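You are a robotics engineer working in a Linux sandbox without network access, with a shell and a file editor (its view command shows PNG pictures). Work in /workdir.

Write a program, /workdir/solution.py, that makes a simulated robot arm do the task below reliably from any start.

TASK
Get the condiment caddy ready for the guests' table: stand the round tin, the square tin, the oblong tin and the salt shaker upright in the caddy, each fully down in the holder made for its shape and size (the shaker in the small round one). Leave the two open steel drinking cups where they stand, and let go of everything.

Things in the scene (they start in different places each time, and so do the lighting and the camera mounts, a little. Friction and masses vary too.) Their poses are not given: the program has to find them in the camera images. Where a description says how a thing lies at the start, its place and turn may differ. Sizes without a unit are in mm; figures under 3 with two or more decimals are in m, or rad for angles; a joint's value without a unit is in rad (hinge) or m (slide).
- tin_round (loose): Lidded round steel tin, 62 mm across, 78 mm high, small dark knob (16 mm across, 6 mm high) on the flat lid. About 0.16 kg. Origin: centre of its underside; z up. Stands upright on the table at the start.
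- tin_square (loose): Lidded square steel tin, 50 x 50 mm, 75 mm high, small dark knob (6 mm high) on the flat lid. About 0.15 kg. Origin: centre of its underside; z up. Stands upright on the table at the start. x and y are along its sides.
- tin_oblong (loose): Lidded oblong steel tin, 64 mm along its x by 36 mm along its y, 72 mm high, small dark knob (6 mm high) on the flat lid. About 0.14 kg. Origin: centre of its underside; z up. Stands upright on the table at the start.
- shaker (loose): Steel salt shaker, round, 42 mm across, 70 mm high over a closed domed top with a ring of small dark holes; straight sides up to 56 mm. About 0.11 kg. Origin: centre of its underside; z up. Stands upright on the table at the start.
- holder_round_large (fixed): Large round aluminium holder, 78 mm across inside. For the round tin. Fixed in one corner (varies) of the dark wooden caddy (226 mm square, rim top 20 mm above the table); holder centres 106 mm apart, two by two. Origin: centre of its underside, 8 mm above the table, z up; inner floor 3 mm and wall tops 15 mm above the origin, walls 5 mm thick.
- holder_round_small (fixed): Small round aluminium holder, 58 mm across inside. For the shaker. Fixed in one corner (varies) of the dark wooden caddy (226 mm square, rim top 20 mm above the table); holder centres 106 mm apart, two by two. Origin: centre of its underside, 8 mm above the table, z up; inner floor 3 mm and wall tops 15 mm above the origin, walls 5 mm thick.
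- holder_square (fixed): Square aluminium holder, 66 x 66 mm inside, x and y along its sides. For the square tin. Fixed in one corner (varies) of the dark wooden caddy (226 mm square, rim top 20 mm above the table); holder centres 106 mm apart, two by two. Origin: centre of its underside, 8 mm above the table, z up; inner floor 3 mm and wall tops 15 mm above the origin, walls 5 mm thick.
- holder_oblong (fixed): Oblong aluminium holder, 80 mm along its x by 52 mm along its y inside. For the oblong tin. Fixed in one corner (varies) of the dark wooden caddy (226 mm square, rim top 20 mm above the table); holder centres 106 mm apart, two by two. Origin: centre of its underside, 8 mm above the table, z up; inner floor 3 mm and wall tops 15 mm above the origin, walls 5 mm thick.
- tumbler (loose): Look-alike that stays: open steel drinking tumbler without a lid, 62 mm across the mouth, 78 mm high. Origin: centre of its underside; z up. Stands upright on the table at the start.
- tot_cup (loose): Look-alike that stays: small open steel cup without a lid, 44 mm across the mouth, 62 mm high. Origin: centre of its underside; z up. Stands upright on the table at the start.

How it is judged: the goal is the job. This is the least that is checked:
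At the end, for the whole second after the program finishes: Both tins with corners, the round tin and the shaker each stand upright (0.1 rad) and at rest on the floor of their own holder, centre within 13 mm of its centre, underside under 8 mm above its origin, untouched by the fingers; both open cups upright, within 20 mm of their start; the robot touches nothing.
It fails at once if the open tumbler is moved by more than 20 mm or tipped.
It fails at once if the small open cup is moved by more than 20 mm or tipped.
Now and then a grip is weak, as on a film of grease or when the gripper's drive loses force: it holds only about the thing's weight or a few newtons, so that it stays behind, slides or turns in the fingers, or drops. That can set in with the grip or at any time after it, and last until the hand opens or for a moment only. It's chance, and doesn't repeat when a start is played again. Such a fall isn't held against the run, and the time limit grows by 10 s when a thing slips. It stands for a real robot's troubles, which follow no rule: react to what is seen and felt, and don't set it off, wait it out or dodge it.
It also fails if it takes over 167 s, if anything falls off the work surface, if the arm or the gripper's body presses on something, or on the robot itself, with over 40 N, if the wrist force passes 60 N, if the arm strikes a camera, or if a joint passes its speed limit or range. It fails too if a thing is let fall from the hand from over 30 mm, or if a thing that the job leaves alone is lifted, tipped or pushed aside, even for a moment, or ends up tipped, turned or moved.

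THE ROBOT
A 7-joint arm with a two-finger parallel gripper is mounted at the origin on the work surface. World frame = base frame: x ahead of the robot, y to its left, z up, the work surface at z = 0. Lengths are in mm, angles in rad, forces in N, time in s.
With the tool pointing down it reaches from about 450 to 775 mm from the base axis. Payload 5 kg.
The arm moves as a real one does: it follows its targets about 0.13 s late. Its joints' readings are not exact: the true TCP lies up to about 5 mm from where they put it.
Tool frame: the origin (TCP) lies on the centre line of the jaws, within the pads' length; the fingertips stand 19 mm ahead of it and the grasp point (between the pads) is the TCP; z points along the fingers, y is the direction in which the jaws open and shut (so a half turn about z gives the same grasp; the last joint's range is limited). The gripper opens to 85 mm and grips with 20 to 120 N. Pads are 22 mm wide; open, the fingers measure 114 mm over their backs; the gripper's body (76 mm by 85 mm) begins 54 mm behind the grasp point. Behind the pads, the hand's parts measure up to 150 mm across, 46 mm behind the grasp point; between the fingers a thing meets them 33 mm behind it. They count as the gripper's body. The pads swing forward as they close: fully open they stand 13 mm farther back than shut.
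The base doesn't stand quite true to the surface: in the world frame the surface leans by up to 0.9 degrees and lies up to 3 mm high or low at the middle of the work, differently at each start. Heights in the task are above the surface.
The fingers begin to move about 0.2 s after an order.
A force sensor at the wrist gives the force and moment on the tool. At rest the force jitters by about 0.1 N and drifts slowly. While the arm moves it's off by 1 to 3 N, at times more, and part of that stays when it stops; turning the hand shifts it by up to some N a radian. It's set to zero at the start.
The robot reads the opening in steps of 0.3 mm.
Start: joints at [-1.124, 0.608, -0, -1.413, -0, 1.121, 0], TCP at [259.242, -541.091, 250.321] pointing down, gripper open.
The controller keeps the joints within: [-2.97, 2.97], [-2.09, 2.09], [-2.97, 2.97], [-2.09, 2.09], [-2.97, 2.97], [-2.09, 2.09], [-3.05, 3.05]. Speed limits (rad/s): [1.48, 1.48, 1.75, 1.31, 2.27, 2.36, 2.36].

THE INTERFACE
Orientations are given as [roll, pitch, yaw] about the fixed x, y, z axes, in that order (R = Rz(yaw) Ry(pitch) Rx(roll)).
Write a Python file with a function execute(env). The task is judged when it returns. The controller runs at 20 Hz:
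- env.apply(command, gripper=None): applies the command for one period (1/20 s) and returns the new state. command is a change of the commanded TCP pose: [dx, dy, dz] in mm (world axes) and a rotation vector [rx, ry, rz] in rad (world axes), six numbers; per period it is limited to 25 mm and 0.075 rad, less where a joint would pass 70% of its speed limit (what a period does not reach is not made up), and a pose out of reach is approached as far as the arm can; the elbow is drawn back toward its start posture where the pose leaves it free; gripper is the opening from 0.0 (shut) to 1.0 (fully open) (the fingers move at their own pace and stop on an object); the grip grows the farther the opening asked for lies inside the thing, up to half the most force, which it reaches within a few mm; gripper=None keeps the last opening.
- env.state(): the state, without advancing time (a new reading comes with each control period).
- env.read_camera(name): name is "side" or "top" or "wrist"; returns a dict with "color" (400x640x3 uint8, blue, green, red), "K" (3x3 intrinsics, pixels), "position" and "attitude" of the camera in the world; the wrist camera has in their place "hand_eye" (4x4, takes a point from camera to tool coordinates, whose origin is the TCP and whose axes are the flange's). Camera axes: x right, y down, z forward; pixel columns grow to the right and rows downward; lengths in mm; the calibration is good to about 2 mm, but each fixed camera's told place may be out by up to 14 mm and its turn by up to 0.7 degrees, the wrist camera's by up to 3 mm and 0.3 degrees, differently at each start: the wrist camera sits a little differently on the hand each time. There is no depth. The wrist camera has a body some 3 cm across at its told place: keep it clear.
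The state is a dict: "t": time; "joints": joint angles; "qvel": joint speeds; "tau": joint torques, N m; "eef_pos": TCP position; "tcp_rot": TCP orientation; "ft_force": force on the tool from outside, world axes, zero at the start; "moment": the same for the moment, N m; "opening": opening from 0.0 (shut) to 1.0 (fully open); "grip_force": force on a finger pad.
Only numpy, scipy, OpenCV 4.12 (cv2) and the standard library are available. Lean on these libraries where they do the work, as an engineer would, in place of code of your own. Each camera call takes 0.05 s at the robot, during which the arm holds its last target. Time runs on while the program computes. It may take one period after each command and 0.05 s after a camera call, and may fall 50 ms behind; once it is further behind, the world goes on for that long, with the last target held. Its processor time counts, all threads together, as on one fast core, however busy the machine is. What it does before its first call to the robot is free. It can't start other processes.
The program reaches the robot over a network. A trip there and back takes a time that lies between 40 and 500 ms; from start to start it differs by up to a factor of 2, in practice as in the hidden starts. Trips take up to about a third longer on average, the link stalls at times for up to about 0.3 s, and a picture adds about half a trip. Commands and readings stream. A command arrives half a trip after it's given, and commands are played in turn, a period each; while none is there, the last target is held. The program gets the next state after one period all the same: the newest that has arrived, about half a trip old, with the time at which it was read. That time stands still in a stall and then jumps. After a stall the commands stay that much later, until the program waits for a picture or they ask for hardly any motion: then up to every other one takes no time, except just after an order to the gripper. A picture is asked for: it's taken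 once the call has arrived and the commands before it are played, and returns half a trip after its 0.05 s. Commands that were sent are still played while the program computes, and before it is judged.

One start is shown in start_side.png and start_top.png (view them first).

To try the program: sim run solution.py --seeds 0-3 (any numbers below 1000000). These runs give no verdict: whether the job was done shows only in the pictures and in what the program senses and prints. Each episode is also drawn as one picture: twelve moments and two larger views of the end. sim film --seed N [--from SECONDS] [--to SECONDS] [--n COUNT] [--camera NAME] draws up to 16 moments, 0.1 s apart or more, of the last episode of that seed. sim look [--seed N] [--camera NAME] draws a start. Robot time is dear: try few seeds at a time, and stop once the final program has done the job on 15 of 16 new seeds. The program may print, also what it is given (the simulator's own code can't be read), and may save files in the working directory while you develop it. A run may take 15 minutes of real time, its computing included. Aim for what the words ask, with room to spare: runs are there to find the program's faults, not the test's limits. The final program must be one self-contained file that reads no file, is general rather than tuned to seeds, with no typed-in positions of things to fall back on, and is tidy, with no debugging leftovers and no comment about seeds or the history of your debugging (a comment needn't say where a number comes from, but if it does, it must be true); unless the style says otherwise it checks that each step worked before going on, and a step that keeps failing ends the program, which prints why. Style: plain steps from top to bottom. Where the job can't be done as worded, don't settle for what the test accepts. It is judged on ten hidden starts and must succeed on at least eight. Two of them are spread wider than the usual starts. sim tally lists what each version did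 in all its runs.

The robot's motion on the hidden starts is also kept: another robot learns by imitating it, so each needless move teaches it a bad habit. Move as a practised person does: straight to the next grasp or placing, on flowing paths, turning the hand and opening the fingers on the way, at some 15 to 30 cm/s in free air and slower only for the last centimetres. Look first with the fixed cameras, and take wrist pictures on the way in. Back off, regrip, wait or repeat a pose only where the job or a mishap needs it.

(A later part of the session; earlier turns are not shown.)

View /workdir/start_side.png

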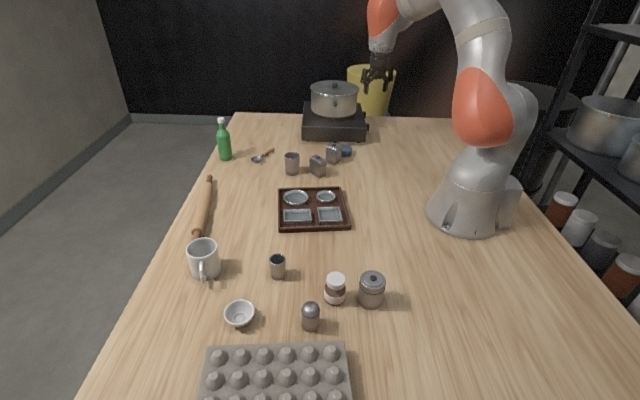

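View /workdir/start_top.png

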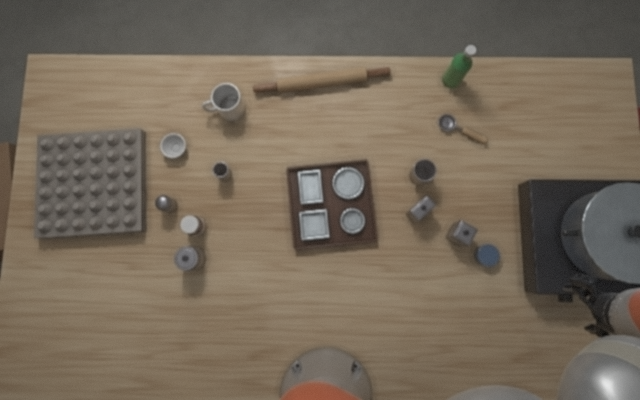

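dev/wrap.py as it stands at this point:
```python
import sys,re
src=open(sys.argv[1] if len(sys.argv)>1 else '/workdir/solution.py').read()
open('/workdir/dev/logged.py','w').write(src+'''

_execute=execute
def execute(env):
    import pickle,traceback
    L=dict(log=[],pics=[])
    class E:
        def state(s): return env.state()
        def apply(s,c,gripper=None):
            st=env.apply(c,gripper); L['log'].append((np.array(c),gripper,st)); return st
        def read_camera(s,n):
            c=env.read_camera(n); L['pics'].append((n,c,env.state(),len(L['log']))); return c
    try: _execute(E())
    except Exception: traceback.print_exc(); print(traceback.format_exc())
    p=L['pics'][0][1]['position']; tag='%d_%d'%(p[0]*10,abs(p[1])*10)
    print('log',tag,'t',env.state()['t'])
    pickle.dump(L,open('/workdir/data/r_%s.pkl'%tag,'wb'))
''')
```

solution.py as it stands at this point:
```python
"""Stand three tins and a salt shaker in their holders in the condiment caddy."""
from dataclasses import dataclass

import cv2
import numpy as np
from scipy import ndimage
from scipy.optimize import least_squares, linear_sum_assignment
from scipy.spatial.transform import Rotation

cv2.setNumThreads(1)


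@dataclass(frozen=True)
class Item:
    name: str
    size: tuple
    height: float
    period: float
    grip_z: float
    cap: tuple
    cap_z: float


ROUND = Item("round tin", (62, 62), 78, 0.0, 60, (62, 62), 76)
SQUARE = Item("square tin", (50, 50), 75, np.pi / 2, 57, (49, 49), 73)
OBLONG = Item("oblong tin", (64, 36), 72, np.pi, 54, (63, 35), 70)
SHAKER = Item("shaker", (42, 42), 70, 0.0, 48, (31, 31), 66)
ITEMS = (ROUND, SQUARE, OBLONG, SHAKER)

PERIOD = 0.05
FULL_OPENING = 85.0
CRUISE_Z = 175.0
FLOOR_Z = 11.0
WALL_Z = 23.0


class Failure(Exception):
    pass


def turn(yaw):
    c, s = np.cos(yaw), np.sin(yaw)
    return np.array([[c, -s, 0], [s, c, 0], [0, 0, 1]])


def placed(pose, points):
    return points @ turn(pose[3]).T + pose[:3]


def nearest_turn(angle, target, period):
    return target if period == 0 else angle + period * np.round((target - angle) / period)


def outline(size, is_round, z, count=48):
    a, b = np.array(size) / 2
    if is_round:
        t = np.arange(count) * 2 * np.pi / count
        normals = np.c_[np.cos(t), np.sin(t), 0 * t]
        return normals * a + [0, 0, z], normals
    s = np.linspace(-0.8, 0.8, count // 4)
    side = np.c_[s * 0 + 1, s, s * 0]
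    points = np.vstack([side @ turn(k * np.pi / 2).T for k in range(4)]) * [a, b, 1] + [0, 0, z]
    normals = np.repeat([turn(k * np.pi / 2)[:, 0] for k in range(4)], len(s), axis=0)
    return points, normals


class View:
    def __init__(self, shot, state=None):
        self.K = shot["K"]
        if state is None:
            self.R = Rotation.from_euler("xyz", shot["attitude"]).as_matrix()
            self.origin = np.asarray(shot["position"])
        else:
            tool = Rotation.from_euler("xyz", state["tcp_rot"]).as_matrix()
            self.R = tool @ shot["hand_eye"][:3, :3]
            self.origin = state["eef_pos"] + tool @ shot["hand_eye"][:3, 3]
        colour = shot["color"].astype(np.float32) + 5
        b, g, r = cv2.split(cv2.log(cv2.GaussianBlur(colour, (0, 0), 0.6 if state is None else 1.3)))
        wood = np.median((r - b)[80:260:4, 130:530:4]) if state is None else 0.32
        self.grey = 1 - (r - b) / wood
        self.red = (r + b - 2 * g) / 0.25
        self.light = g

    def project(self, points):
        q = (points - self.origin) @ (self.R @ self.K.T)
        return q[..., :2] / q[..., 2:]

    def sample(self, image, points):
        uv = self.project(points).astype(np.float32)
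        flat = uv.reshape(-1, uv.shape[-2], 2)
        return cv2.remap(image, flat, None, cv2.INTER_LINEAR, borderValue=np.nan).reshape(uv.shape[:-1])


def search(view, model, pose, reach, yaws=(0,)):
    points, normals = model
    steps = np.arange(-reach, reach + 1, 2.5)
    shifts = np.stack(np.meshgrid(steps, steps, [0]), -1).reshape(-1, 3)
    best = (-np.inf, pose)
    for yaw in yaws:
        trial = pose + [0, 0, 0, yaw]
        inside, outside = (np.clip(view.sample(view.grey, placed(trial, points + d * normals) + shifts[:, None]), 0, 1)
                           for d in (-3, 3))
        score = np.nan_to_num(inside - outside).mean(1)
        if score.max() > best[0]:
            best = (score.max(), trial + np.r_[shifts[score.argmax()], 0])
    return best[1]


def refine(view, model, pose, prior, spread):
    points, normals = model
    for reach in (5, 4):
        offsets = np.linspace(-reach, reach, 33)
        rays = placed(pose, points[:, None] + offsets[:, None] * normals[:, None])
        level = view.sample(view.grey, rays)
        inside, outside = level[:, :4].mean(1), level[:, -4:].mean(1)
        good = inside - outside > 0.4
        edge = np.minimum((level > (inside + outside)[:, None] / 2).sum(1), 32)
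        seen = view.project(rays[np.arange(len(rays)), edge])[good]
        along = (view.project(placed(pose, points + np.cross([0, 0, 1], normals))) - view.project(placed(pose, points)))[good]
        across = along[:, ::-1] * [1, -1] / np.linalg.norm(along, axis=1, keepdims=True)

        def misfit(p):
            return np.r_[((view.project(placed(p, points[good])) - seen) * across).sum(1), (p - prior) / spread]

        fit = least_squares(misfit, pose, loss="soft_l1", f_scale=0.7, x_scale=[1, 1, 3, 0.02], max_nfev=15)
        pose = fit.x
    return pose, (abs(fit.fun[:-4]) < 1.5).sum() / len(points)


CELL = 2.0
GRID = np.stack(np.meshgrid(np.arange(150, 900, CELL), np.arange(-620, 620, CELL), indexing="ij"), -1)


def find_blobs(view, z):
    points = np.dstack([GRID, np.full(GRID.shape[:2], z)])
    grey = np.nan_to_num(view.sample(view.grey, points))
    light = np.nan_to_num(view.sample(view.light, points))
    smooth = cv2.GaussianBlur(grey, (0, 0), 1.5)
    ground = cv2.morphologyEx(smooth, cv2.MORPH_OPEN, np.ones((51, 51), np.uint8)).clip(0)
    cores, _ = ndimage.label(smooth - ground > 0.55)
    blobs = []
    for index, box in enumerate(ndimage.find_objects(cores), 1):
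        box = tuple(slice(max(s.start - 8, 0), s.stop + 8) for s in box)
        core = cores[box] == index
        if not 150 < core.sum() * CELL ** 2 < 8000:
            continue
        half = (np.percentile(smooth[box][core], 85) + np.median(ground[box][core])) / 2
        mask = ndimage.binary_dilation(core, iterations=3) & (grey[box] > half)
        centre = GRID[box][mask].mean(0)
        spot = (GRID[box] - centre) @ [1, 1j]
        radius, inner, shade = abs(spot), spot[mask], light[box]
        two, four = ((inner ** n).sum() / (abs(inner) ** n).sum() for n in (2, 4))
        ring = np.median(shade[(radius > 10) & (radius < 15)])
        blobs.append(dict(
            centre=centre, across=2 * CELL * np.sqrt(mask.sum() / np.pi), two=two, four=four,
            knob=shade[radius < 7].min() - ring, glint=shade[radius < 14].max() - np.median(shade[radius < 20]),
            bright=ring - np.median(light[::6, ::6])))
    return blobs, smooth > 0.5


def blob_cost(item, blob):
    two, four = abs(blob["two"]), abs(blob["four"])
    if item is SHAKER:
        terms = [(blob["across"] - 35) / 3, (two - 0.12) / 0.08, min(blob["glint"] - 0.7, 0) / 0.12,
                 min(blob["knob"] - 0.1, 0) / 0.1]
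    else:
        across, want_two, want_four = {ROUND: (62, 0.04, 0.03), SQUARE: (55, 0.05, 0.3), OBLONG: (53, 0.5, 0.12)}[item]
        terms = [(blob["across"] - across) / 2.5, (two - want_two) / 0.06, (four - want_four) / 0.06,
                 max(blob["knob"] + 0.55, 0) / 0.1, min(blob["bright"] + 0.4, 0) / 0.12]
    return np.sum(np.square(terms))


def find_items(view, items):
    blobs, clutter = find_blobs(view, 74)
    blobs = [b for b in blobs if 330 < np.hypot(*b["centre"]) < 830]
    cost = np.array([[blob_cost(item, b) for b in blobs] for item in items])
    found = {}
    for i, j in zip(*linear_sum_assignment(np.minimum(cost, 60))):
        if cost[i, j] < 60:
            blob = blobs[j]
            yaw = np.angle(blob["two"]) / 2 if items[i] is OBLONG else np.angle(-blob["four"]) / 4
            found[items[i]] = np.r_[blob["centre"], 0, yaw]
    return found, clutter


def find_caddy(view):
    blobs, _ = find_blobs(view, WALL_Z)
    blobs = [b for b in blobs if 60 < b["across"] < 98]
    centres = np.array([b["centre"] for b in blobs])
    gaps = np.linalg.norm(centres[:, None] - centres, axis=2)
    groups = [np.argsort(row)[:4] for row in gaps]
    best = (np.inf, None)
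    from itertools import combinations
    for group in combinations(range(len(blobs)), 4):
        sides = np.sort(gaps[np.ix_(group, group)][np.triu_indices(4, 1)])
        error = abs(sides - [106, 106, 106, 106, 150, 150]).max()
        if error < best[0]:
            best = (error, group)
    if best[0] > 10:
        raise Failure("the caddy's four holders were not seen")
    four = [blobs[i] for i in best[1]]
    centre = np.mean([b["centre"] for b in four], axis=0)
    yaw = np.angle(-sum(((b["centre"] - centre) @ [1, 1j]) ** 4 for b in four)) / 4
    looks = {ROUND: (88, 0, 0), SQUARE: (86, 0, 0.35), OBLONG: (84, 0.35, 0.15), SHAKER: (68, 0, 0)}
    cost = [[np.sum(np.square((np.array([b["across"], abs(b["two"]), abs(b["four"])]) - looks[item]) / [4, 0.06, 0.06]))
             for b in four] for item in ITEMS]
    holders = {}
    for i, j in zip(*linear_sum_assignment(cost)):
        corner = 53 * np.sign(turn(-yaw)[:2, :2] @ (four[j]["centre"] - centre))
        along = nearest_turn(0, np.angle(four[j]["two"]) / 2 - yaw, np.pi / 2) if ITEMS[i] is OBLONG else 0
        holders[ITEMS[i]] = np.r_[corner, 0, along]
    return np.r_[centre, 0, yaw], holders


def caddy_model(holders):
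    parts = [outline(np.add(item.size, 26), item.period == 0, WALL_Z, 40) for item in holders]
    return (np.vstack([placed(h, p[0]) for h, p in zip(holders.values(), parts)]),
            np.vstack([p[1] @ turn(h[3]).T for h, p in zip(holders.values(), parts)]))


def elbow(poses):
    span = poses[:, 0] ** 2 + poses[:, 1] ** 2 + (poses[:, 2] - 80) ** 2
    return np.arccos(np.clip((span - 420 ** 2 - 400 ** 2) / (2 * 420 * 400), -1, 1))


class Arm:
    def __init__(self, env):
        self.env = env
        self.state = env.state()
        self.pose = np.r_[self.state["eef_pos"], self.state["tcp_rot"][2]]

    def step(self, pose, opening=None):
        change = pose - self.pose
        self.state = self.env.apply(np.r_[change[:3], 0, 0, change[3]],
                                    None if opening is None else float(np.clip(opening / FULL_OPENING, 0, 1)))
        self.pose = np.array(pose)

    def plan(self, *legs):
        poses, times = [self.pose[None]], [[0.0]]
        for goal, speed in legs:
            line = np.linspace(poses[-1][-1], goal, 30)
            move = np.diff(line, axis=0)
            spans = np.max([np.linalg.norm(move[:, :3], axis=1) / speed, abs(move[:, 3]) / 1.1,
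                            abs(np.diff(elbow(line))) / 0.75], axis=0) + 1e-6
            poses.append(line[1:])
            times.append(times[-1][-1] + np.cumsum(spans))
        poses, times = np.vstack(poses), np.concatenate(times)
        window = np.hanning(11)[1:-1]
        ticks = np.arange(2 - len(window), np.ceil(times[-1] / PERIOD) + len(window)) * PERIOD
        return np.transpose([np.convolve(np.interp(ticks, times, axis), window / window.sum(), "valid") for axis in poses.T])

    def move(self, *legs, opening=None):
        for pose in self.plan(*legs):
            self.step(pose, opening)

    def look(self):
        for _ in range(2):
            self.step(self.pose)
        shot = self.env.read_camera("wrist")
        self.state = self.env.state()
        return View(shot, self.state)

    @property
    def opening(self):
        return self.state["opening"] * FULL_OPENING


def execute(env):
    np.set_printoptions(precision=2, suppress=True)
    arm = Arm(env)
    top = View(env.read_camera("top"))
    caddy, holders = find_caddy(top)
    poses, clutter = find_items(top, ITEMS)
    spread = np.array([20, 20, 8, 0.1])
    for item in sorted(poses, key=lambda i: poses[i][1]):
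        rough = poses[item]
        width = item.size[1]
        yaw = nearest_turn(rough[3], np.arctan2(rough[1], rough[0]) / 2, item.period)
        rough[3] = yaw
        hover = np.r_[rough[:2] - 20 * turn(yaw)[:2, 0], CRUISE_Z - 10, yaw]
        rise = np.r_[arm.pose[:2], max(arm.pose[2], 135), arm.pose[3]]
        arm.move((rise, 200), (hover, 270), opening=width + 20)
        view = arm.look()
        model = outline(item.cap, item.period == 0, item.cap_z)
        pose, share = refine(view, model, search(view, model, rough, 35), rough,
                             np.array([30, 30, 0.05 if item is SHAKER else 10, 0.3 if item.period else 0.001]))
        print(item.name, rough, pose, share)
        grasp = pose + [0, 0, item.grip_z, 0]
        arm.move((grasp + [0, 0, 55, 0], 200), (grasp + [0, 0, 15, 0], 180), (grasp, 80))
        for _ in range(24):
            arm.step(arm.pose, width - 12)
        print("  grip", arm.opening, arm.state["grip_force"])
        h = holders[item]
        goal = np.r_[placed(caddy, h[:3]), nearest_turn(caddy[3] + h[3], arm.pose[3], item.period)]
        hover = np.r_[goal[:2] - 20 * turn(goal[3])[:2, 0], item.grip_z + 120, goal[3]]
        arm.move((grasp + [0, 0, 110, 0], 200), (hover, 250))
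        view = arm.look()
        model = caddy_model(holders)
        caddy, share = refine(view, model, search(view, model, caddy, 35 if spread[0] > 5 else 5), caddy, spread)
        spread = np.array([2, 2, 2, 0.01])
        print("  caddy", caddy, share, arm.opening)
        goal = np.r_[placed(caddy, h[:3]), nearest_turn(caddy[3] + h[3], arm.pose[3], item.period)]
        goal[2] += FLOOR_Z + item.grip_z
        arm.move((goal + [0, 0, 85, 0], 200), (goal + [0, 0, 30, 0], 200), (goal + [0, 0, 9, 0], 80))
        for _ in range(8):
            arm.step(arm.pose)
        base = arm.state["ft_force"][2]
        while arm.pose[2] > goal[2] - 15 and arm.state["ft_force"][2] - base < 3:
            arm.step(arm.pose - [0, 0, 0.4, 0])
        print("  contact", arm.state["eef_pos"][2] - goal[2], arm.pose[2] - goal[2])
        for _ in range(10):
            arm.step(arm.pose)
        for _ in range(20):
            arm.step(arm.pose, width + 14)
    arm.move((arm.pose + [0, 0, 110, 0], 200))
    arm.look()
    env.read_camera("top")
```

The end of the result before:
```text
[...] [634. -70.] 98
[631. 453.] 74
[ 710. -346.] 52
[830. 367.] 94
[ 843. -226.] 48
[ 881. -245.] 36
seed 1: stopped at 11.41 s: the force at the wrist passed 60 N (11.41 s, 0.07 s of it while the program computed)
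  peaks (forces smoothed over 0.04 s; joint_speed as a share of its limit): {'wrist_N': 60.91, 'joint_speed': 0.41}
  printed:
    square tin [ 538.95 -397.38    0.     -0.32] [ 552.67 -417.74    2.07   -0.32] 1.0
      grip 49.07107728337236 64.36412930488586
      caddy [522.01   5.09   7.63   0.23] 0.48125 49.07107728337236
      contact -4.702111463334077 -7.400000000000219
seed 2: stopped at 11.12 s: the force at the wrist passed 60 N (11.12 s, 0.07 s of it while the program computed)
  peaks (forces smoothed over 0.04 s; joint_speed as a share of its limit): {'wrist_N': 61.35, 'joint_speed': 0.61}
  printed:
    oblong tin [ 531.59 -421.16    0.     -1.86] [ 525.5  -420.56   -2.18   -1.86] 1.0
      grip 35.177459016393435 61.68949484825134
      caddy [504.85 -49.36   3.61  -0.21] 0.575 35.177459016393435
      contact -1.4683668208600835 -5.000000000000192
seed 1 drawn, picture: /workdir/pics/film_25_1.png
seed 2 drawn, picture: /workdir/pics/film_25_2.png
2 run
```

```bash
cd /workdir; python3 - <<'E'
s=open('dev/wrap.py').read()
s=s.replace("""    p=L['pics']""","""    finally: save(L,env)
def save(L,env):
    import pickle
    p=L['pics']""").replace("print('log',tag,'t',env.state()['t'])","print('log',tag)")
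open('dev/wrap.py','w').write(s)
s=open('solution.py').read()
s=s.replace("""        for _ in range(24):
            arm.step(arm.pose, width - 12)
""","""        for d in ([0,0.5,1,1.5,2,3,4,1.2] if item is not ROUND and item is not SHAKER and 0 else [0,0.6,1.2,2,3,1.0]):
            for _ in range(22 if d==0 else 16):
                arm.step(arm.pose, width - d)
            print("   ",d,arm.opening,arm.state["grip_force"])
""").replace("arm.state[\"ft_force\"][2] - base < 3:\n            arm.step(arm.pose - [0, 0, 0.4, 0])","arm.state[\"ft_force\"][2] - base < 3:\n            arm.step(np.r_[arm.pose[:2], max(arm.pose[2]-0.4, arm.state['eef_pos'][2]-2.0),arm.pose[3]])")
open('dev/exp.py','w').write(s)
E
python3 dev/wrap.py dev/exp.py; sim run dev/logged.py --seeds 1
```

```text
seed 1: stopped at 51.53 s: the force at the wrist passed 60 N (51.53 s, 0.06 s of it while the program computed)
  peaks (forces smoothed over 0.04 s; joint_speed as a share of its limit): {'wrist_N': 61.52, 'joint_speed': 0.51}
  printed:
    square tin [ 538.95 -397.38    0.     -0.32] [ 552.69 -417.76    2.17   -0.32] 1.0
        0 49.95790398126464 0.2733907476067543
        0.6 49.662295081967216 12.66839861869812
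        1.2 49.366686182669795 32.84743666648865
        2 49.07107728337236 59.761022329330444
        3 49.07107728337236 61.09074354171753
        1.0 49.07107728337236 54.11441624164581
      grip 49.07107728337236 54.11441624164581
      caddy [521.98   5.08   7.64   0.23] 0.4875 49.07107728337236
      contact -4.521684501326902 -6.287503847288292
    oblong tin [ 378.39 -254.72    0.     -1.69] [ 392.72 -272.9     4.14   -1.73] 1.0
        0 36.06428571428572 0.7579387351870537
        0.6 35.7686768149883 14.120541214942932
        1.2 35.47306791569086 32.93518245220184
        2 35.177459016393435 58.15209925174713
        3 35.177459016393435 58.156771659851074
        1.0 35.177459016393435 57.183993458747864
      grip 35.177459016393435 57.183993458747864
      caddy [526.57   5.08   3.6    0.23] 0.6 35.177459016393435
      contact 0.8720073301368103 -0.8736751718039528
    shaker [524.14 246.67   0.     0.22] [535.11 238.52   0.01   0.22] 0.75
        0 41.9764637002342 0.1539487566852582
        0.6 41.68085480093677 7.352159171132371
        1.2 41.089637002341924 20.295926502440125
        2 40.794028103044496 38.98369008209556
        3 40.498419203747076 59.42569381557405
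        1.0 41.089637002341924 24.724097934085876
      grip 41.089637002341924 24.724097934085876
      caddy [519.76   2.93   5.24   0.23] 0.6 41.089637002341924
      contact -4.825798879832227 -6.740052527165176
    log 3251_105
seed 1 drawn, picture: /workdir/pics/film_26_1.png
1 run
```

```bash
cd /workdir; cat > dev/show.py <<'E'
import sys,pickle,cv2,numpy as np
L=pickle.load(open(f'data/r_{sys.argv[1]}.pkl','rb'))
I=[p[1]['color'] for p in L['pics'] if p[0]=='wrist']; I+=[I[0]*0]*(len(I)%2)
cv2.imwrite('m1.png',np.vstack([np.hstack(I[i:i+2]) for i in range(0,len(I),2)]))
E
python3 dev/show.py 3251_105; python3 -c "
import pickle,numpy as np
L=pickle.load(open('data/r_3251_105.pkl','rb')); z=250.32
for c,g,s in L['log']:
  z+=c[2]
  if abs(s['ft_force'][2])>3.5 or (0<abs(c[2])<.41 and z<75 and s['grip_force']>5): print('%.2f cmd %.2f z %.2f'%(s['t'],z,s['eef_pos'][2]),s['ft_force'].round(1),'%.1f %.1f'%(s['grip_force'],s['opening']*85),g and round(g*85,1))
" | awk 'NR%2==0' | tail -90
```

View /workdir/m1.png

```text
24.63 cmd 58.14 z 58.40 [-2.2  0.7 15.7] 58.2 35.2 34.0
24.70 cmd 58.14 z 58.40 [-2.3  0.7 15.7] 58.2 35.2 34.0
24.82 cmd 58.14 z 58.40 [-2.2  0.7 15.7] 58.2 35.2 33.0
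24.92 cmd 58.14 z 58.41 [-2.4  0.7 15.9] 58.2 35.2 33.0
25.03 cmd 58.14 z 58.41 [-2.3  0.6 16. ] 58.2 35.2 33.0
25.08 cmd 58.14 z 58.40 [-2.1  0.7 16.1] 58.2 35.2 33.0
25.23 cmd 58.14 z 58.40 [-2.5  0.4 16.1] 58.2 35.2 33.0
25.32 cmd 58.14 z 58.41 [-2.1  0.4 16.1] 58.2 35.2 33.0
25.41 cmd 58.14 z 58.41 [-2.4  0.5 16.1] 58.2 35.2 33.0
25.53 cmd 58.14 z 58.42 [-2.2  0.5 16.3] 58.2 35.2 33.0
25.62 cmd 58.14 z 58.41 [-2.3  0.4 16.3] 58.2 35.2 35.0
25.73 cmd 58.14 z 58.42 [-2.3  0.5 16.6] 58.2 35.2 35.0
25.82 cmd 58.14 z 58.42 [-2.4  0.3 16.6] 58.2 35.2 35.0
25.89 cmd 58.14 z 58.42 [-2.4  0.5 16.7] 58.2 35.2 35.0
26.03 cmd 58.14 z 58.42 [-2.5  0.4 16.9] 57.2 35.2 35.0
26.13 cmd 58.14 z 58.43 [-2.5  0.4 16.7] 57.2 35.2 35.0
26.22 cmd 58.14 z 58.43 [-2.4  0.3 16.9] 57.2 35.2 35.0
26.32 cmd 58.14 z 58.42 [-2.3  0.4 17. ] 57.2 35.2 35.0
26.43 cmd 59.21 z 58.43 [-2.5  0.2 17. ] 57.2 35.2 None
26.53 cmd 65.40 z 58.43 [-2.7  0.1 17. ] 57.2 35.2 None
26.62 cmd 79.21 z 58.50 [-1.6 -0.5  6.7] 56.3 35.2 None
31.26 cmd 74.49 z 76.24 [-1.2  0.6 -0.9] 55.3 35.2 None
31.39 cmd 74.01 z 75.55 [-1.2  0.4 -0.9] 55.3 35.2 None
31.49 cmd 73.34 z 75.07 [-1.4  0.2 -1.1] 55.3 35.2 None
31.59 cmd 72.78 z 74.50 [-1.4  0.5 -1. ] 55.3 35.2 None
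31.68 cmd 72.28 z 73.98 [-1.4  0.5 -1.2] 55.3 35.2 None
31.77 cmd 71.72 z 73.43 [-1.4  0.5 -1.3] 55.3 35.2 None
31.87 cmd 71.14 z 72.91 [-1.5  0.6 -0.8] 55.3 35.2 None
31.98 cmd 70.55 z 72.33 [-1.3  1.  -1. ] 55.3 35.2 None
32.08 cmd 70.05 z 71.78 [-1.4  0.7 -1.1] 55.3 35.2 None
32.17 cmd 69.41 z 71.27 [-1.3  0.8 -0.9] 55.3 35.2 None
32.29 cmd 68.95 z 70.57 [-1.2  0.3 -0.8] 55.3 35.2 None
32.38 cmd 68.35 z 70.08 [-1.2  0.7 -1. ] 55.3 35.2 None
32.49 cmd 67.73 z 69.47 [-1.3  1.1  2.3] 55.6 35.2 None
32.58 cmd 67.73 z 69.24 [-2.8  1.3 17.6] 57.5 35.2 None
32.68 cmd 67.73 z 69.11 [-9.4  0.5 38.9] 59.3 35.2 None
32.78 cmd 67.73 z 69.05 [-12.3   0.2  50.9] 60.3 35.2 None
32.89 cmd 67.73 z 69.03 [-12.3   0.2  52.8] 60.4 35.2 None
32.98 cmd 67.73 z 69.03 [-12.5   0.1  53.2] 60.5 35.2 None
33.08 cmd 67.73 z 69.04 [-12.6   0.1  53.4] 60.5 35.2 50.0
33.19 cmd 67.73 z 69.04 [-12.5   0.1  53.3] 60.5 35.2 50.0
33.26 cmd 67.73 z 69.03 [-12.6  -0.   53.3] 60.5 35.2 50.0
33.37 cmd 67.73 z 69.03 [-12.6  -0.   53.5] 60.5 35.2 50.0
42.47 cmd 48.01 z 48.08 [-2.1  1.1  9.2] 35.9 40.8 40.0
42.58 cmd 48.01 z 48.14 [-1.8  1.3  6. ] 39.0 40.8 40.0
42.69 cmd 48.01 z 48.13 [-1.9  1.5  5.9] 39.0 40.8 40.0
42.78 cmd 48.01 z 48.14 [-1.7  1.2  5.4] 39.0 40.8 39.0
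42.89 cmd 48.01 z 48.13 [-2.   1.6  5.5] 39.0 40.8 39.0
42.98 cmd 48.01 z 48.13 [-1.8  1.7  5.4] 39.0 40.8 39.0
43.08 cmd 48.01 z 48.13 [-1.8  1.6  5.5] 39.0 40.8 39.0
43.18 cmd 48.01 z 48.13 [-1.7  1.6  5.4] 39.0 40.8 39.0
43.27 cmd 48.01 z 48.19 [-1.4  1.2  9. ] 59.4 40.5 39.0
43.39 cmd 48.01 z 48.21 [-2.1  1.1  8.3] 59.4 40.5 39.0
43.48 cmd 48.01 z 48.20 [-2.3  1.3  8.3] 59.4 40.5 39.0
43.59 cmd 48.01 z 48.20 [-2.3  1.2  8.1] 59.4 40.5 41.0
43.69 cmd 48.01 z 48.20 [-2.4  1.2  8. ] 59.4 40.5 41.0
43.77 cmd 48.01 z 48.20 [-2.4  1.4  7.9] 59.4 40.5 41.0
43.88 cmd 48.01 z 48.20 [-2.3  1.4  7.8] 59.4 40.5 41.0
43.98 cmd 48.01 z 48.20 [-2.3  1.5  7.8] 59.4 40.5 41.0
44.34 cmd 48.20 z 48.06 [0.2 1.5 1.8] 24.7 41.1 None
48.01 cmd 73.33 z 87.96 [ 0.8  1.  -0.6] 24.5 41.1 None
48.12 cmd 73.24 z 79.67 [ 0.4  0.7 -1.5] 24.5 41.1 None
48.62 cmd 72.44 z 73.22 [ 0.5  1.3 -0.8] 24.5 41.1 None
48.73 cmd 71.64 z 73.22 [ 0.4  1.2 -0.7] 24.5 41.1 None
48.83 cmd 71.20 z 73.06 [ 0.5  1.3 -0.7] 24.5 41.1 None
48.90 cmd 70.79 z 72.63 [ 0.6  1.1 -0.4] 24.5 41.1 None
49.02 cmd 70.23 z 71.71 [ 0.8  0.6 -0.5] 24.5 41.1 None
49.12 cmd 69.47 z 71.26 [ 0.7  0.9 -0.7] 24.5 41.1 None
49.23 cmd 69.07 z 70.83 [ 0.7  1.2 -0.6] 24.5 41.1 None
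49.33 cmd 68.57 z 70.23 [ 0.6  1.  -1. ] 24.5 41.1 None
49.42 cmd 67.89 z 69.63 [ 0.6  0.7 -1.2] 24.5 41.1 None
49.52 cmd 67.33 z 69.09 [ 0.5  0.7 -1. ] 24.5 41.1 None
49.62 cmd 66.89 z 68.61 [ 0.3  0.9 -0.7] 24.5 41.1 None
49.73 cmd 66.36 z 67.96 [ 0.5  0.7 -0.9] 24.5 41.1 None
49.81 cmd 65.77 z 67.48 [ 0.6  0.6 -0.7] 24.5 41.1 None
49.88 cmd 65.11 z 67.10 [ 0.5  0.7 -0.7] 24.5 41.1 None
50.07 cmd 64.46 z 66.11 [ 0.2  1.  -0.7] 24.5 41.1 None
50.17 cmd 63.88 z 65.49 [ 0.3  1.  -0.7] 24.5 41.1 None
50.27 cmd 63.28 z 65.11 [ 0.4  1.  -0.7] 24.5 41.1 None
50.38 cmd 62.85 z 64.44 [ 0.4  1.1 -0.4] 24.5 41.1 None
50.48 cmd 62.20 z 63.88 [ 0.4  1.  -0.4] 24.5 41.1 None
50.56 cmd 61.68 z 63.43 [ 0.4  1.  -0.3] 24.6 41.1 None
50.68 cmd 61.15 z 62.78 [ 0.3  1.1 -0.5] 24.5 41.1 None
50.78 cmd 60.48 z 62.19 [ 0.7  0.8 -0.4] 24.5 41.1 None
50.88 cmd 59.97 z 61.71 [ 0.7  1.1 -0.6] 24.5 41.1 None
50.98 cmd 59.45 z 61.10 [ 0.4  1.3 -0.5] 24.5 41.1 None
51.08 cmd 58.79 z 60.53 [ 0.6  1.4 -0.7] 24.5 41.1 None
51.18 cmd 58.30 z 59.96 [ 0.4  1.3 -1.1] 24.5 41.1 None
51.27 cmd 57.74 z 59.50 [ 0.   1.5 -0. ] 24.7 41.1 None
51.35 cmd 57.50 z 59.27 [-6.3  2.8 28.5] 26.7 41.1 None
```

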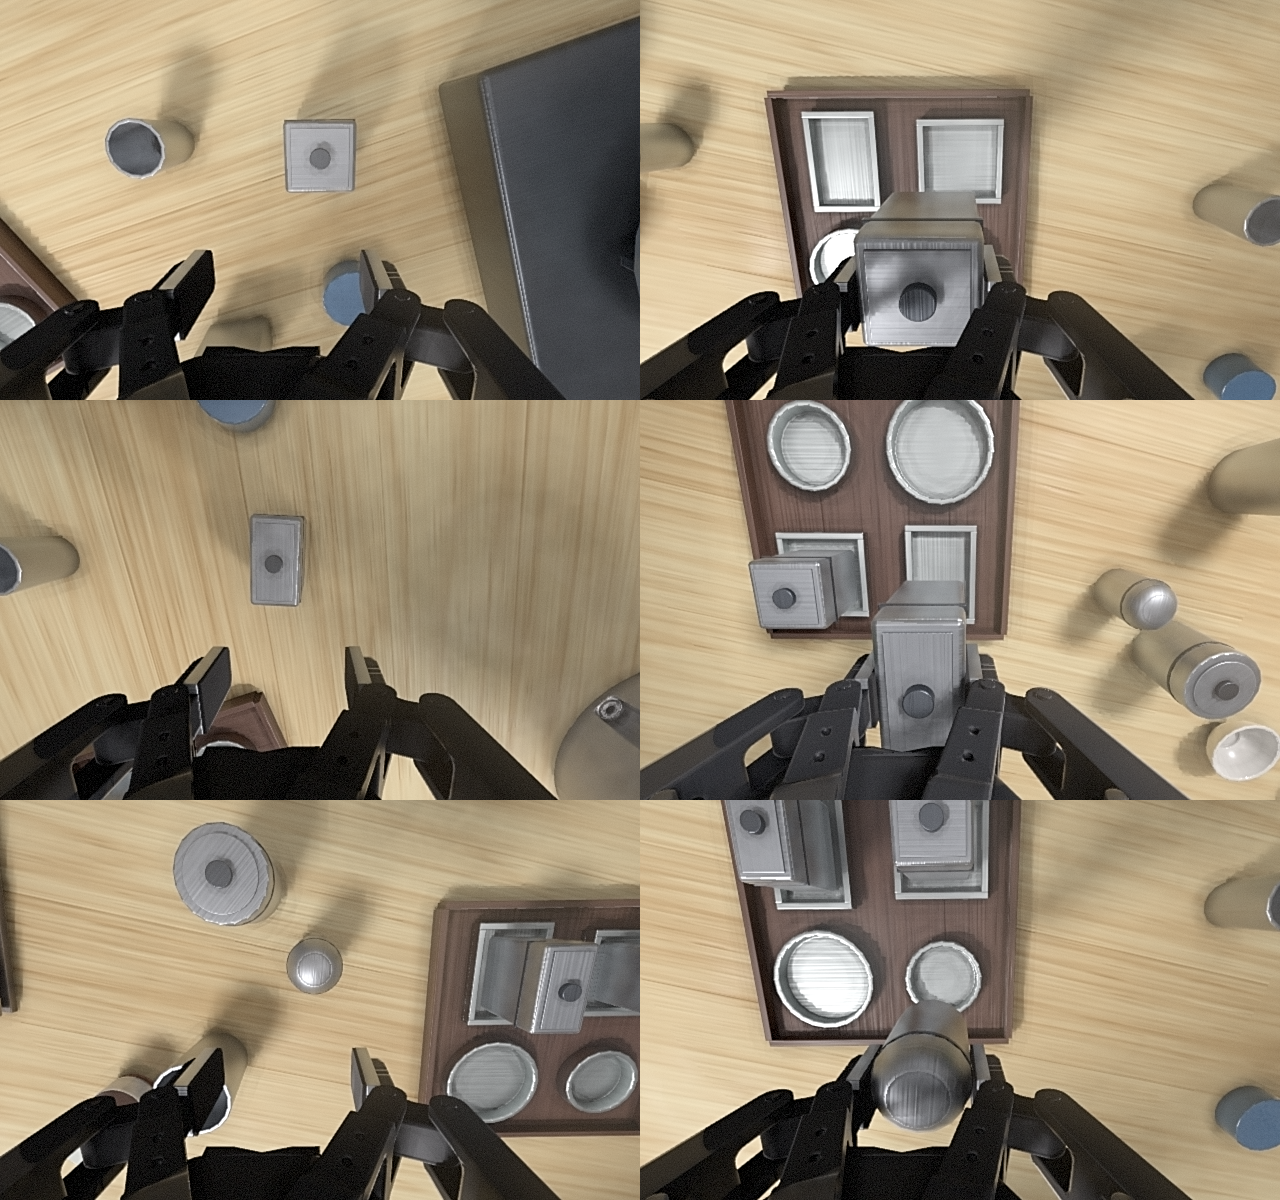

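```bash
cd /workdir; python3 - <<'E'
s=open('solution.py').read()
s=s.replace("""        for _ in range(24):
            arm.step(arm.pose, width - 12)
""","""        for _ in range(24):
            arm.step(arm.pose, width - (0.45 if item.period else 0.65))
""").replace("""            arm.step(arm.pose)
        for _ in range(20):""","""            arm.step(arm.pose)
        print("  force",arm.state["ft_force"],arm.state["grip_force"])
        for _ in range(20):""").replace("item.grip_z, 0]\n        arm.move((grasp","item.grip_z, 0]\n        arm.move((grasp")
open('dev/exp.py','w').write(s)
E
python3 dev/wrap.py dev/exp.py; sim run dev/logged.py --seeds 2-4
```

```text
seed 2: ran (56.33 s, 0.07 s of it while the program computed)
  peaks (forces smoothed over 0.04 s; joint_speed as a share of its limit): {'wrist_N': 44.74, 'joint_speed': 0.61}
  printed:
    oblong tin [ 531.59 -421.16    0.     -1.86] [ 525.5  -420.56   -2.18   -1.86] 1.0
      grip 35.7686768149883 9.561747461557388
      caddy [504.87 -49.37   3.66  -0.21] 0.56875 35.7686768149883
      contact -1.542334096263346 -5.000000000000192
      force [-3.62 -3.88 29.78] 14.78358507156372
    square tin [ 625.12 -316.52    0.     -0.55] [ 613.3  -315.07   -2.91   -0.54] 1.0
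      grip 49.662295081967216 11.908361613750458
      caddy [499.59 -51.44   4.25  -0.2 ] 0.51875 49.662295081967216
      contact -4.095283217218395 -7.400000000000233
      force [-4.37 -0.69 41.83] 20.11038601398468
    shaker [412.07 303.54   0.     0.32] [396.74 302.96   0.     0.32] 0.8958333333333334
      grip 41.68085480093677 9.504220058861392
      caddy [499.3  -52.74   2.39  -0.2 ] 0.55 41.38524590163934
      contact -5.706626890742598 -10.200000000000045
      force [-2.12  2.32 24.85] 12.663669429257425
    round tin [573.28 352.75   0.     0.28] [554.09 348.93   2.23   0.28] 1.0
      grip 61.48665105386417 10.27288019657135
      caddy [499.93 -51.68   4.17  -0.2 ] 0.3375 61.48665105386417
      contact -6.1546426472694975 -9.400000000000261
      force [-3.44  1.08 29.38] 13.242615312337875
    log 3257_102
seed 3: stopped at 42.57 s: the force at the wrist passed 60 N (42.57 s, 0.07 s of it while the program computed)
  peaks (forces smoothed over 0.04 s; joint_speed as a share of its limit): {'wrist_N': 75.15, 'joint_speed': 0.37}
  printed:
    shaker [ 532.37 -379.33    0.     -0.31] [ 535.69 -373.7     0.01   -0.31] 0.75
      grip 41.38524590163934 8.23970492463559
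      caddy [530.98  18.2    2.85   0.05] 0.65625 41.38524590163934
      contact -0.6880182177538146 -4.200000000000074
      force [-2.68 -2.76 22.78] 11.781482699516346
    square tin [ 426.88 -365.35    0.      0.37] [ 428.46 -356.97   -1.96    0.37] 1.0
      grip 49.662295081967216 8.013217449188232
      caddy [530.53  17.84   3.59   0.04] 0.65 49.662295081967216
      contact -1.3117993108395893 -4.600000000000179
      force [-2.61 -4.12 29.06] 14.130930304527283
    round tin [ 554.   -258.99    0.     -0.22] [ 553.61 -247.6    -2.02   -0.22] 1.0
      grip 61.48665105386417 8.796802908182144
      caddy [531.19  17.66   4.54   0.05] 0.40625 61.48665105386417
      contact -5.161773284950016 -9.400000000000247
      force [-3.1  -1.8  29.11] 13.647337406873703
    oblong tin [441.73 320.48   0.     0.71] [438.54 334.43  -6.51   0.71] 0.625
    log 3231_12
seed 4: ran (53.5 s, 0.07 s of it while the program computed)
  peaks (forces smoothed over 0.04 s; joint_speed as a share of its limit): {'wrist_N': 27.6, 'joint_speed': 0.56}
  printed:
    round tin [ 475.78 -382.71    0.     -0.34] [ 490.8  -386.76    1.72   -0.34] 1.0
      grip 61.48665105386417 8.877332210540771
      caddy [636.51   1.92   5.08  -0.21] 0.49375 61.48665105386417
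      contact -6.051132065413896 -8.600000000000236
      force [-3.04 -1.52 24.69] 10.796143859624863
    shaker [ 390.05 -252.52    0.     -0.29] [ 402.87 -261.55    0.     -0.29] 0.8958333333333334
      grip 41.68085480093677 9.156400031642988
      caddy [635.94   1.46   5.61  -0.21] 0.55 41.38524590163934
      contact -7.201116002609034 -9.80000000000009
      force [-3.62 -0.78 27.26] 11.64441269589588
    square tin [503.56 207.37   0.    -0.42] [511.04 212.62   2.07  -0.4 ] 1.0
      grip 49.662295081967216 8.576483130455017
      caddy [636.12   1.57   5.1   -0.2 ] 0.55 49.662295081967216
      contact -1.181097220615115 -3.800000000000182
      force [-0.34 -0.52 19.12] 9.249784648418427
    oblong tin [545.8  403.93   0.     0.94] [551.93 413.31   1.32   0.97] 1.0
      grip 35.7686768149883 9.640766680240631
      caddy [636.66  -0.4    5.06  -0.2 ] 0.4 35.7686768149883
      contact -1.8335584896478707 -5.000000000000199
      force [-1.27  0.91 25.3 ] 12.082187980413437
    log 3235_15
seed 2 drawn, picture: /workdir/pics/film_29_2.png
seed 3 drawn, picture: /workdir/pics/film_29_3.png
seed 4 drawn, picture: /workdir/pics/film_29_4.png
3 run
```

```bash
cd /workdir; python3 dev/show.py 3231_12; cat > dev/plot.py <<'E'
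import sys,pickle,cv2,numpy as np
L=pickle.load(open(f'data/r_{sys.argv[1]}.pkl','rb'))
t0,t1=float(sys.argv[2]),float(sys.argv[3]); k=int(sys.argv[4]) if len(sys.argv)>4 else 2
p=np.array([259.24,-541.09,250.32])
for i,(c,g,s) in enumerate(L['log']):
    p=p+c[:3]
    if t0<s['t']<t1 and i%k==0: print('%.2f cmdz %.1f'%(s['t'],p[2]),s['eef_pos'].round(1),s['ft_force'].round(1),'grip %.1f open %.1f'%(s['grip_force'],s['opening']*85),g and round(g*85,1))
E
python3 dev/plot.py 3231_12 39.5 43; python3 dev/plot.py 3257_102 3.5 6.5;
```

View /workdir/m1.png

View /workdir/pics/film_29_2.png

```text
39.56 cmdz 122.8 [586.6 -32.7  67.1] [-0.3  0.  -0.9] grip 0.0 open 76.0 56.0
39.70 cmdz 133.5 [586.5 -32.7  75.7] [-0.7 -0.4 -3.7] grip 69.6 open 60.3 56.0
39.80 cmdz 138.2 [586.5 -32.6  89.5] [-0.7 -0.2 -3.6] grip 69.6 open 60.3 56.0
39.87 cmdz 140.5 [586.4 -32.1 101. ] [-0.8 -0.5 -2.8] grip 69.6 open 60.3 56.0
40.01 cmdz 142.6 [583.2 -25.1 123.4] [ 0.6 -1.6 -0.3] grip 69.6 open 60.3 56.0
40.08 cmdz 144.8 [578.9 -15.6 131. ] [-0.7  1.7 -1. ] grip 69.7 open 60.3 56.0
40.20 cmdz 146.9 [570.6   1.8 136.8] [ 0.4 -2.2 -1.3] grip 69.8 open 60.3 56.0
40.28 cmdz 149.1 [562.2  19.8 139.2] [-0.2  0.3 -2. ] grip 69.8 open 60.3 56.0
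40.40 cmdz 151.2 [549.3  47.6 142. ] [-0.1  0.1 -2.1] grip 70.1 open 60.3 56.0
40.51 cmdz 153.4 [536.9  73.9 144.3] [-0.6 -0.  -1.4] grip 70.1 open 60.3 56.0
40.60 cmdz 155.5 [526.4  96.2 146.3] [-2.2 -1.2 -2.4] grip 70.0 open 60.3 56.0
40.66 cmdz 157.7 [519.7 110.4 147.6] [ 0.1 -0.4 -1.7] grip 70.0 open 60.3 56.0
40.73 cmdz 159.8 [511.1 128.6 149.2] [ 0.5 -0.7 -1.9] grip 70.0 open 60.3 56.0
40.89 cmdz 161.9 [493.  167.1 152.6] [-1.   0.1 -1.4] grip 70.0 open 60.3 56.0
41.00 cmdz 163.7 [480.6 193.5 154.9] [-0.1  0.1 -1.4] grip 69.9 open 60.3 56.0
41.08 cmdz 164.7 [472.  211.8 156.5] [-1.5  0.6 -2. ] grip 69.9 open 60.3 56.0
41.17 cmdz 165.0 [461.5 234.1 158.5] [ 0.3 -0.6 -1.6] grip 69.9 open 60.3 56.0
41.27 cmdz 165.0 [450.1 258.2 160.6] [ 0.2 -0.6 -1.8] grip 69.9 open 60.3 None
41.89 cmdz 164.8 [426.5 307.4 164.9] [-0.5 -0.5 -1.8] grip 69.9 open 60.3 None
41.98 cmdz 162.0 [426.5 307.4 164.9] [-0.6 -0.6 -1.9] grip 69.9 open 60.3 None
42.08 cmdz 153.0 [426.5 307.4 164.9] [-0.7 -0.6 -2.1] grip 69.9 open 60.3 None
42.14 cmdz 137.7 [426.5 307.4 164.9] [-0.8 -0.7 -2.1] grip 69.9 open 60.3 None
42.26 cmdz 119.8 [426.7 307.7 164.3] [-0.9 -1.  -1.7] grip 69.9 open 60.3 None
42.36 cmdz 101.7 [427.4 309.3 160.8] [-0.9 -0.7 -0.8] grip 69.9 open 60.3 None
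3.52 cmdz 52.0 [ 525.7 -420.3   79.9] [ 0.6  0.1 -0.1] grip 0.0 open 55.9 None
3.61 cmdz 51.8 [ 525.5 -420.5   67.9] [-0.3 -0.7 -0.7] grip 0.0 open 55.9 None
3.72 cmdz 51.8 [ 525.4 -420.5   58.4] [-0.5 -0.8 -0.7] grip 0.0 open 55.9 35.5
3.83 cmdz 51.8 [ 525.4 -420.5   53.8] [-0.3 -0.1 -0.1] grip 0.0 open 55.9 35.5
3.92 cmdz 51.8 [ 525.4 -420.5   52.3] [-0.  -0.2  0.4] grip 0.0 open 55.9 35.5
4.03 cmdz 51.8 [ 525.5 -420.6   51.9] [-0.1 -0.5  0.1] grip 0.0 open 55.9 35.5
4.12 cmdz 51.8 [ 525.5 -420.6   51.9] [ 0.  -0.5  0.2] grip 0.0 open 51.4 35.5
4.22 cmdz 51.8 [ 525.5 -420.6   51.8] [ 0.4 -0.7  1.5] grip 0.0 open 36.4 35.5
4.30 cmdz 51.8 [ 525.6 -420.6   51.9] [ 0.4 -0.5  2.4] grip 9.6 open 35.8 35.5
4.36 cmdz 51.8 [ 525.6 -420.6   51.9] [ 0.4 -0.3  2.1] grip 9.6 open 35.8 35.5
4.52 cmdz 51.8 [ 525.6 -420.6   51.9] [ 0.4 -0.4  2.1] grip 9.6 open 35.8 35.5
4.61 cmdz 51.8 [ 525.6 -420.6   51.9] [ 0.4 -0.4  2.2] grip 9.6 open 35.8 35.5
4.72 cmdz 51.8 [ 525.6 -420.6   51.9] [ 0.5 -0.3  2.3] grip 9.6 open 35.8 35.5
4.73 cmdz 51.8 [ 525.6 -420.6   51.9] [ 0.5 -0.2  2.4] grip 9.6 open 35.8 35.5
4.92 cmdz 52.9 [ 525.6 -420.6   51.9] [ 0.4 -0.3  2.4] grip 9.6 open 35.8 None
5.01 cmdz 59.1 [ 525.6 -420.6   51.9] [ 0.5 -0.4  2.3] grip 9.6 open 35.8 None
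5.10 cmdz 72.9 [ 525.6 -420.6   51.9] [ 0.5 -0.3  2.3] grip 9.6 open 35.8 None
5.19 cmdz 91.8 [ 525.6 -420.6   51.9] [ 0.6 -0.3  2.2] grip 9.6 open 35.8 None
5.33 cmdz 111.8 [ 525.4 -420.5   52.6] [ 0.3 -0.3 -2.3] grip 9.5 open 35.8 None
5.42 cmdz 131.6 [ 525.3 -420.4   56.8] [-0.3  0.4 -3.3] grip 9.5 open 35.8 None
5.53 cmdz 148.7 [ 525.3 -420.4   67.5] [-1.3 -0.1 -3.5] grip 9.5 open 35.8 None
5.62 cmdz 159.1 [ 525.4 -420.5   82.4] [-0.3 -0.3 -2.2] grip 9.5 open 35.8 None
5.71 cmdz 163.0 [ 525.5 -420.6   99.9] [ 0.8 -0.9 -2. ] grip 9.5 open 35.8 None
5.82 cmdz 164.1 [ 525.5 -420.4  121.2] [ 0.2 -0.8 -2.3] grip 9.5 open 35.8 None
5.92 cmdz 165.0 [ 525.1 -418.3  139.4] [-0.4 -2.5 -0.8] grip 9.5 open 35.8 None
5.97 cmdz 165.9 [ 524.5 -414.6  148. ] [-0.3 -1.7 -0.8] grip 9.5 open 35.8 None
6.08 cmdz 166.8 [ 522.1 -400.4  158.4] [-0.7 -1.9 -0.5] grip 9.5 open 35.8 None
6.22 cmdz 167.7 [ 517.2 -370.7  163.1] [-0.3 -0.7 -1.7] grip 9.5 open 35.8 None
6.33 cmdz 168.6 [ 513.2 -347.1  164.4] [-0.4  0.  -2. ] grip 9.5 open 35.8 None
6.42 cmdz 169.5 [ 509.1 -323.2  165.4] [ 0.  -1.  -2.2] grip 9.5 open 35.8 None
```

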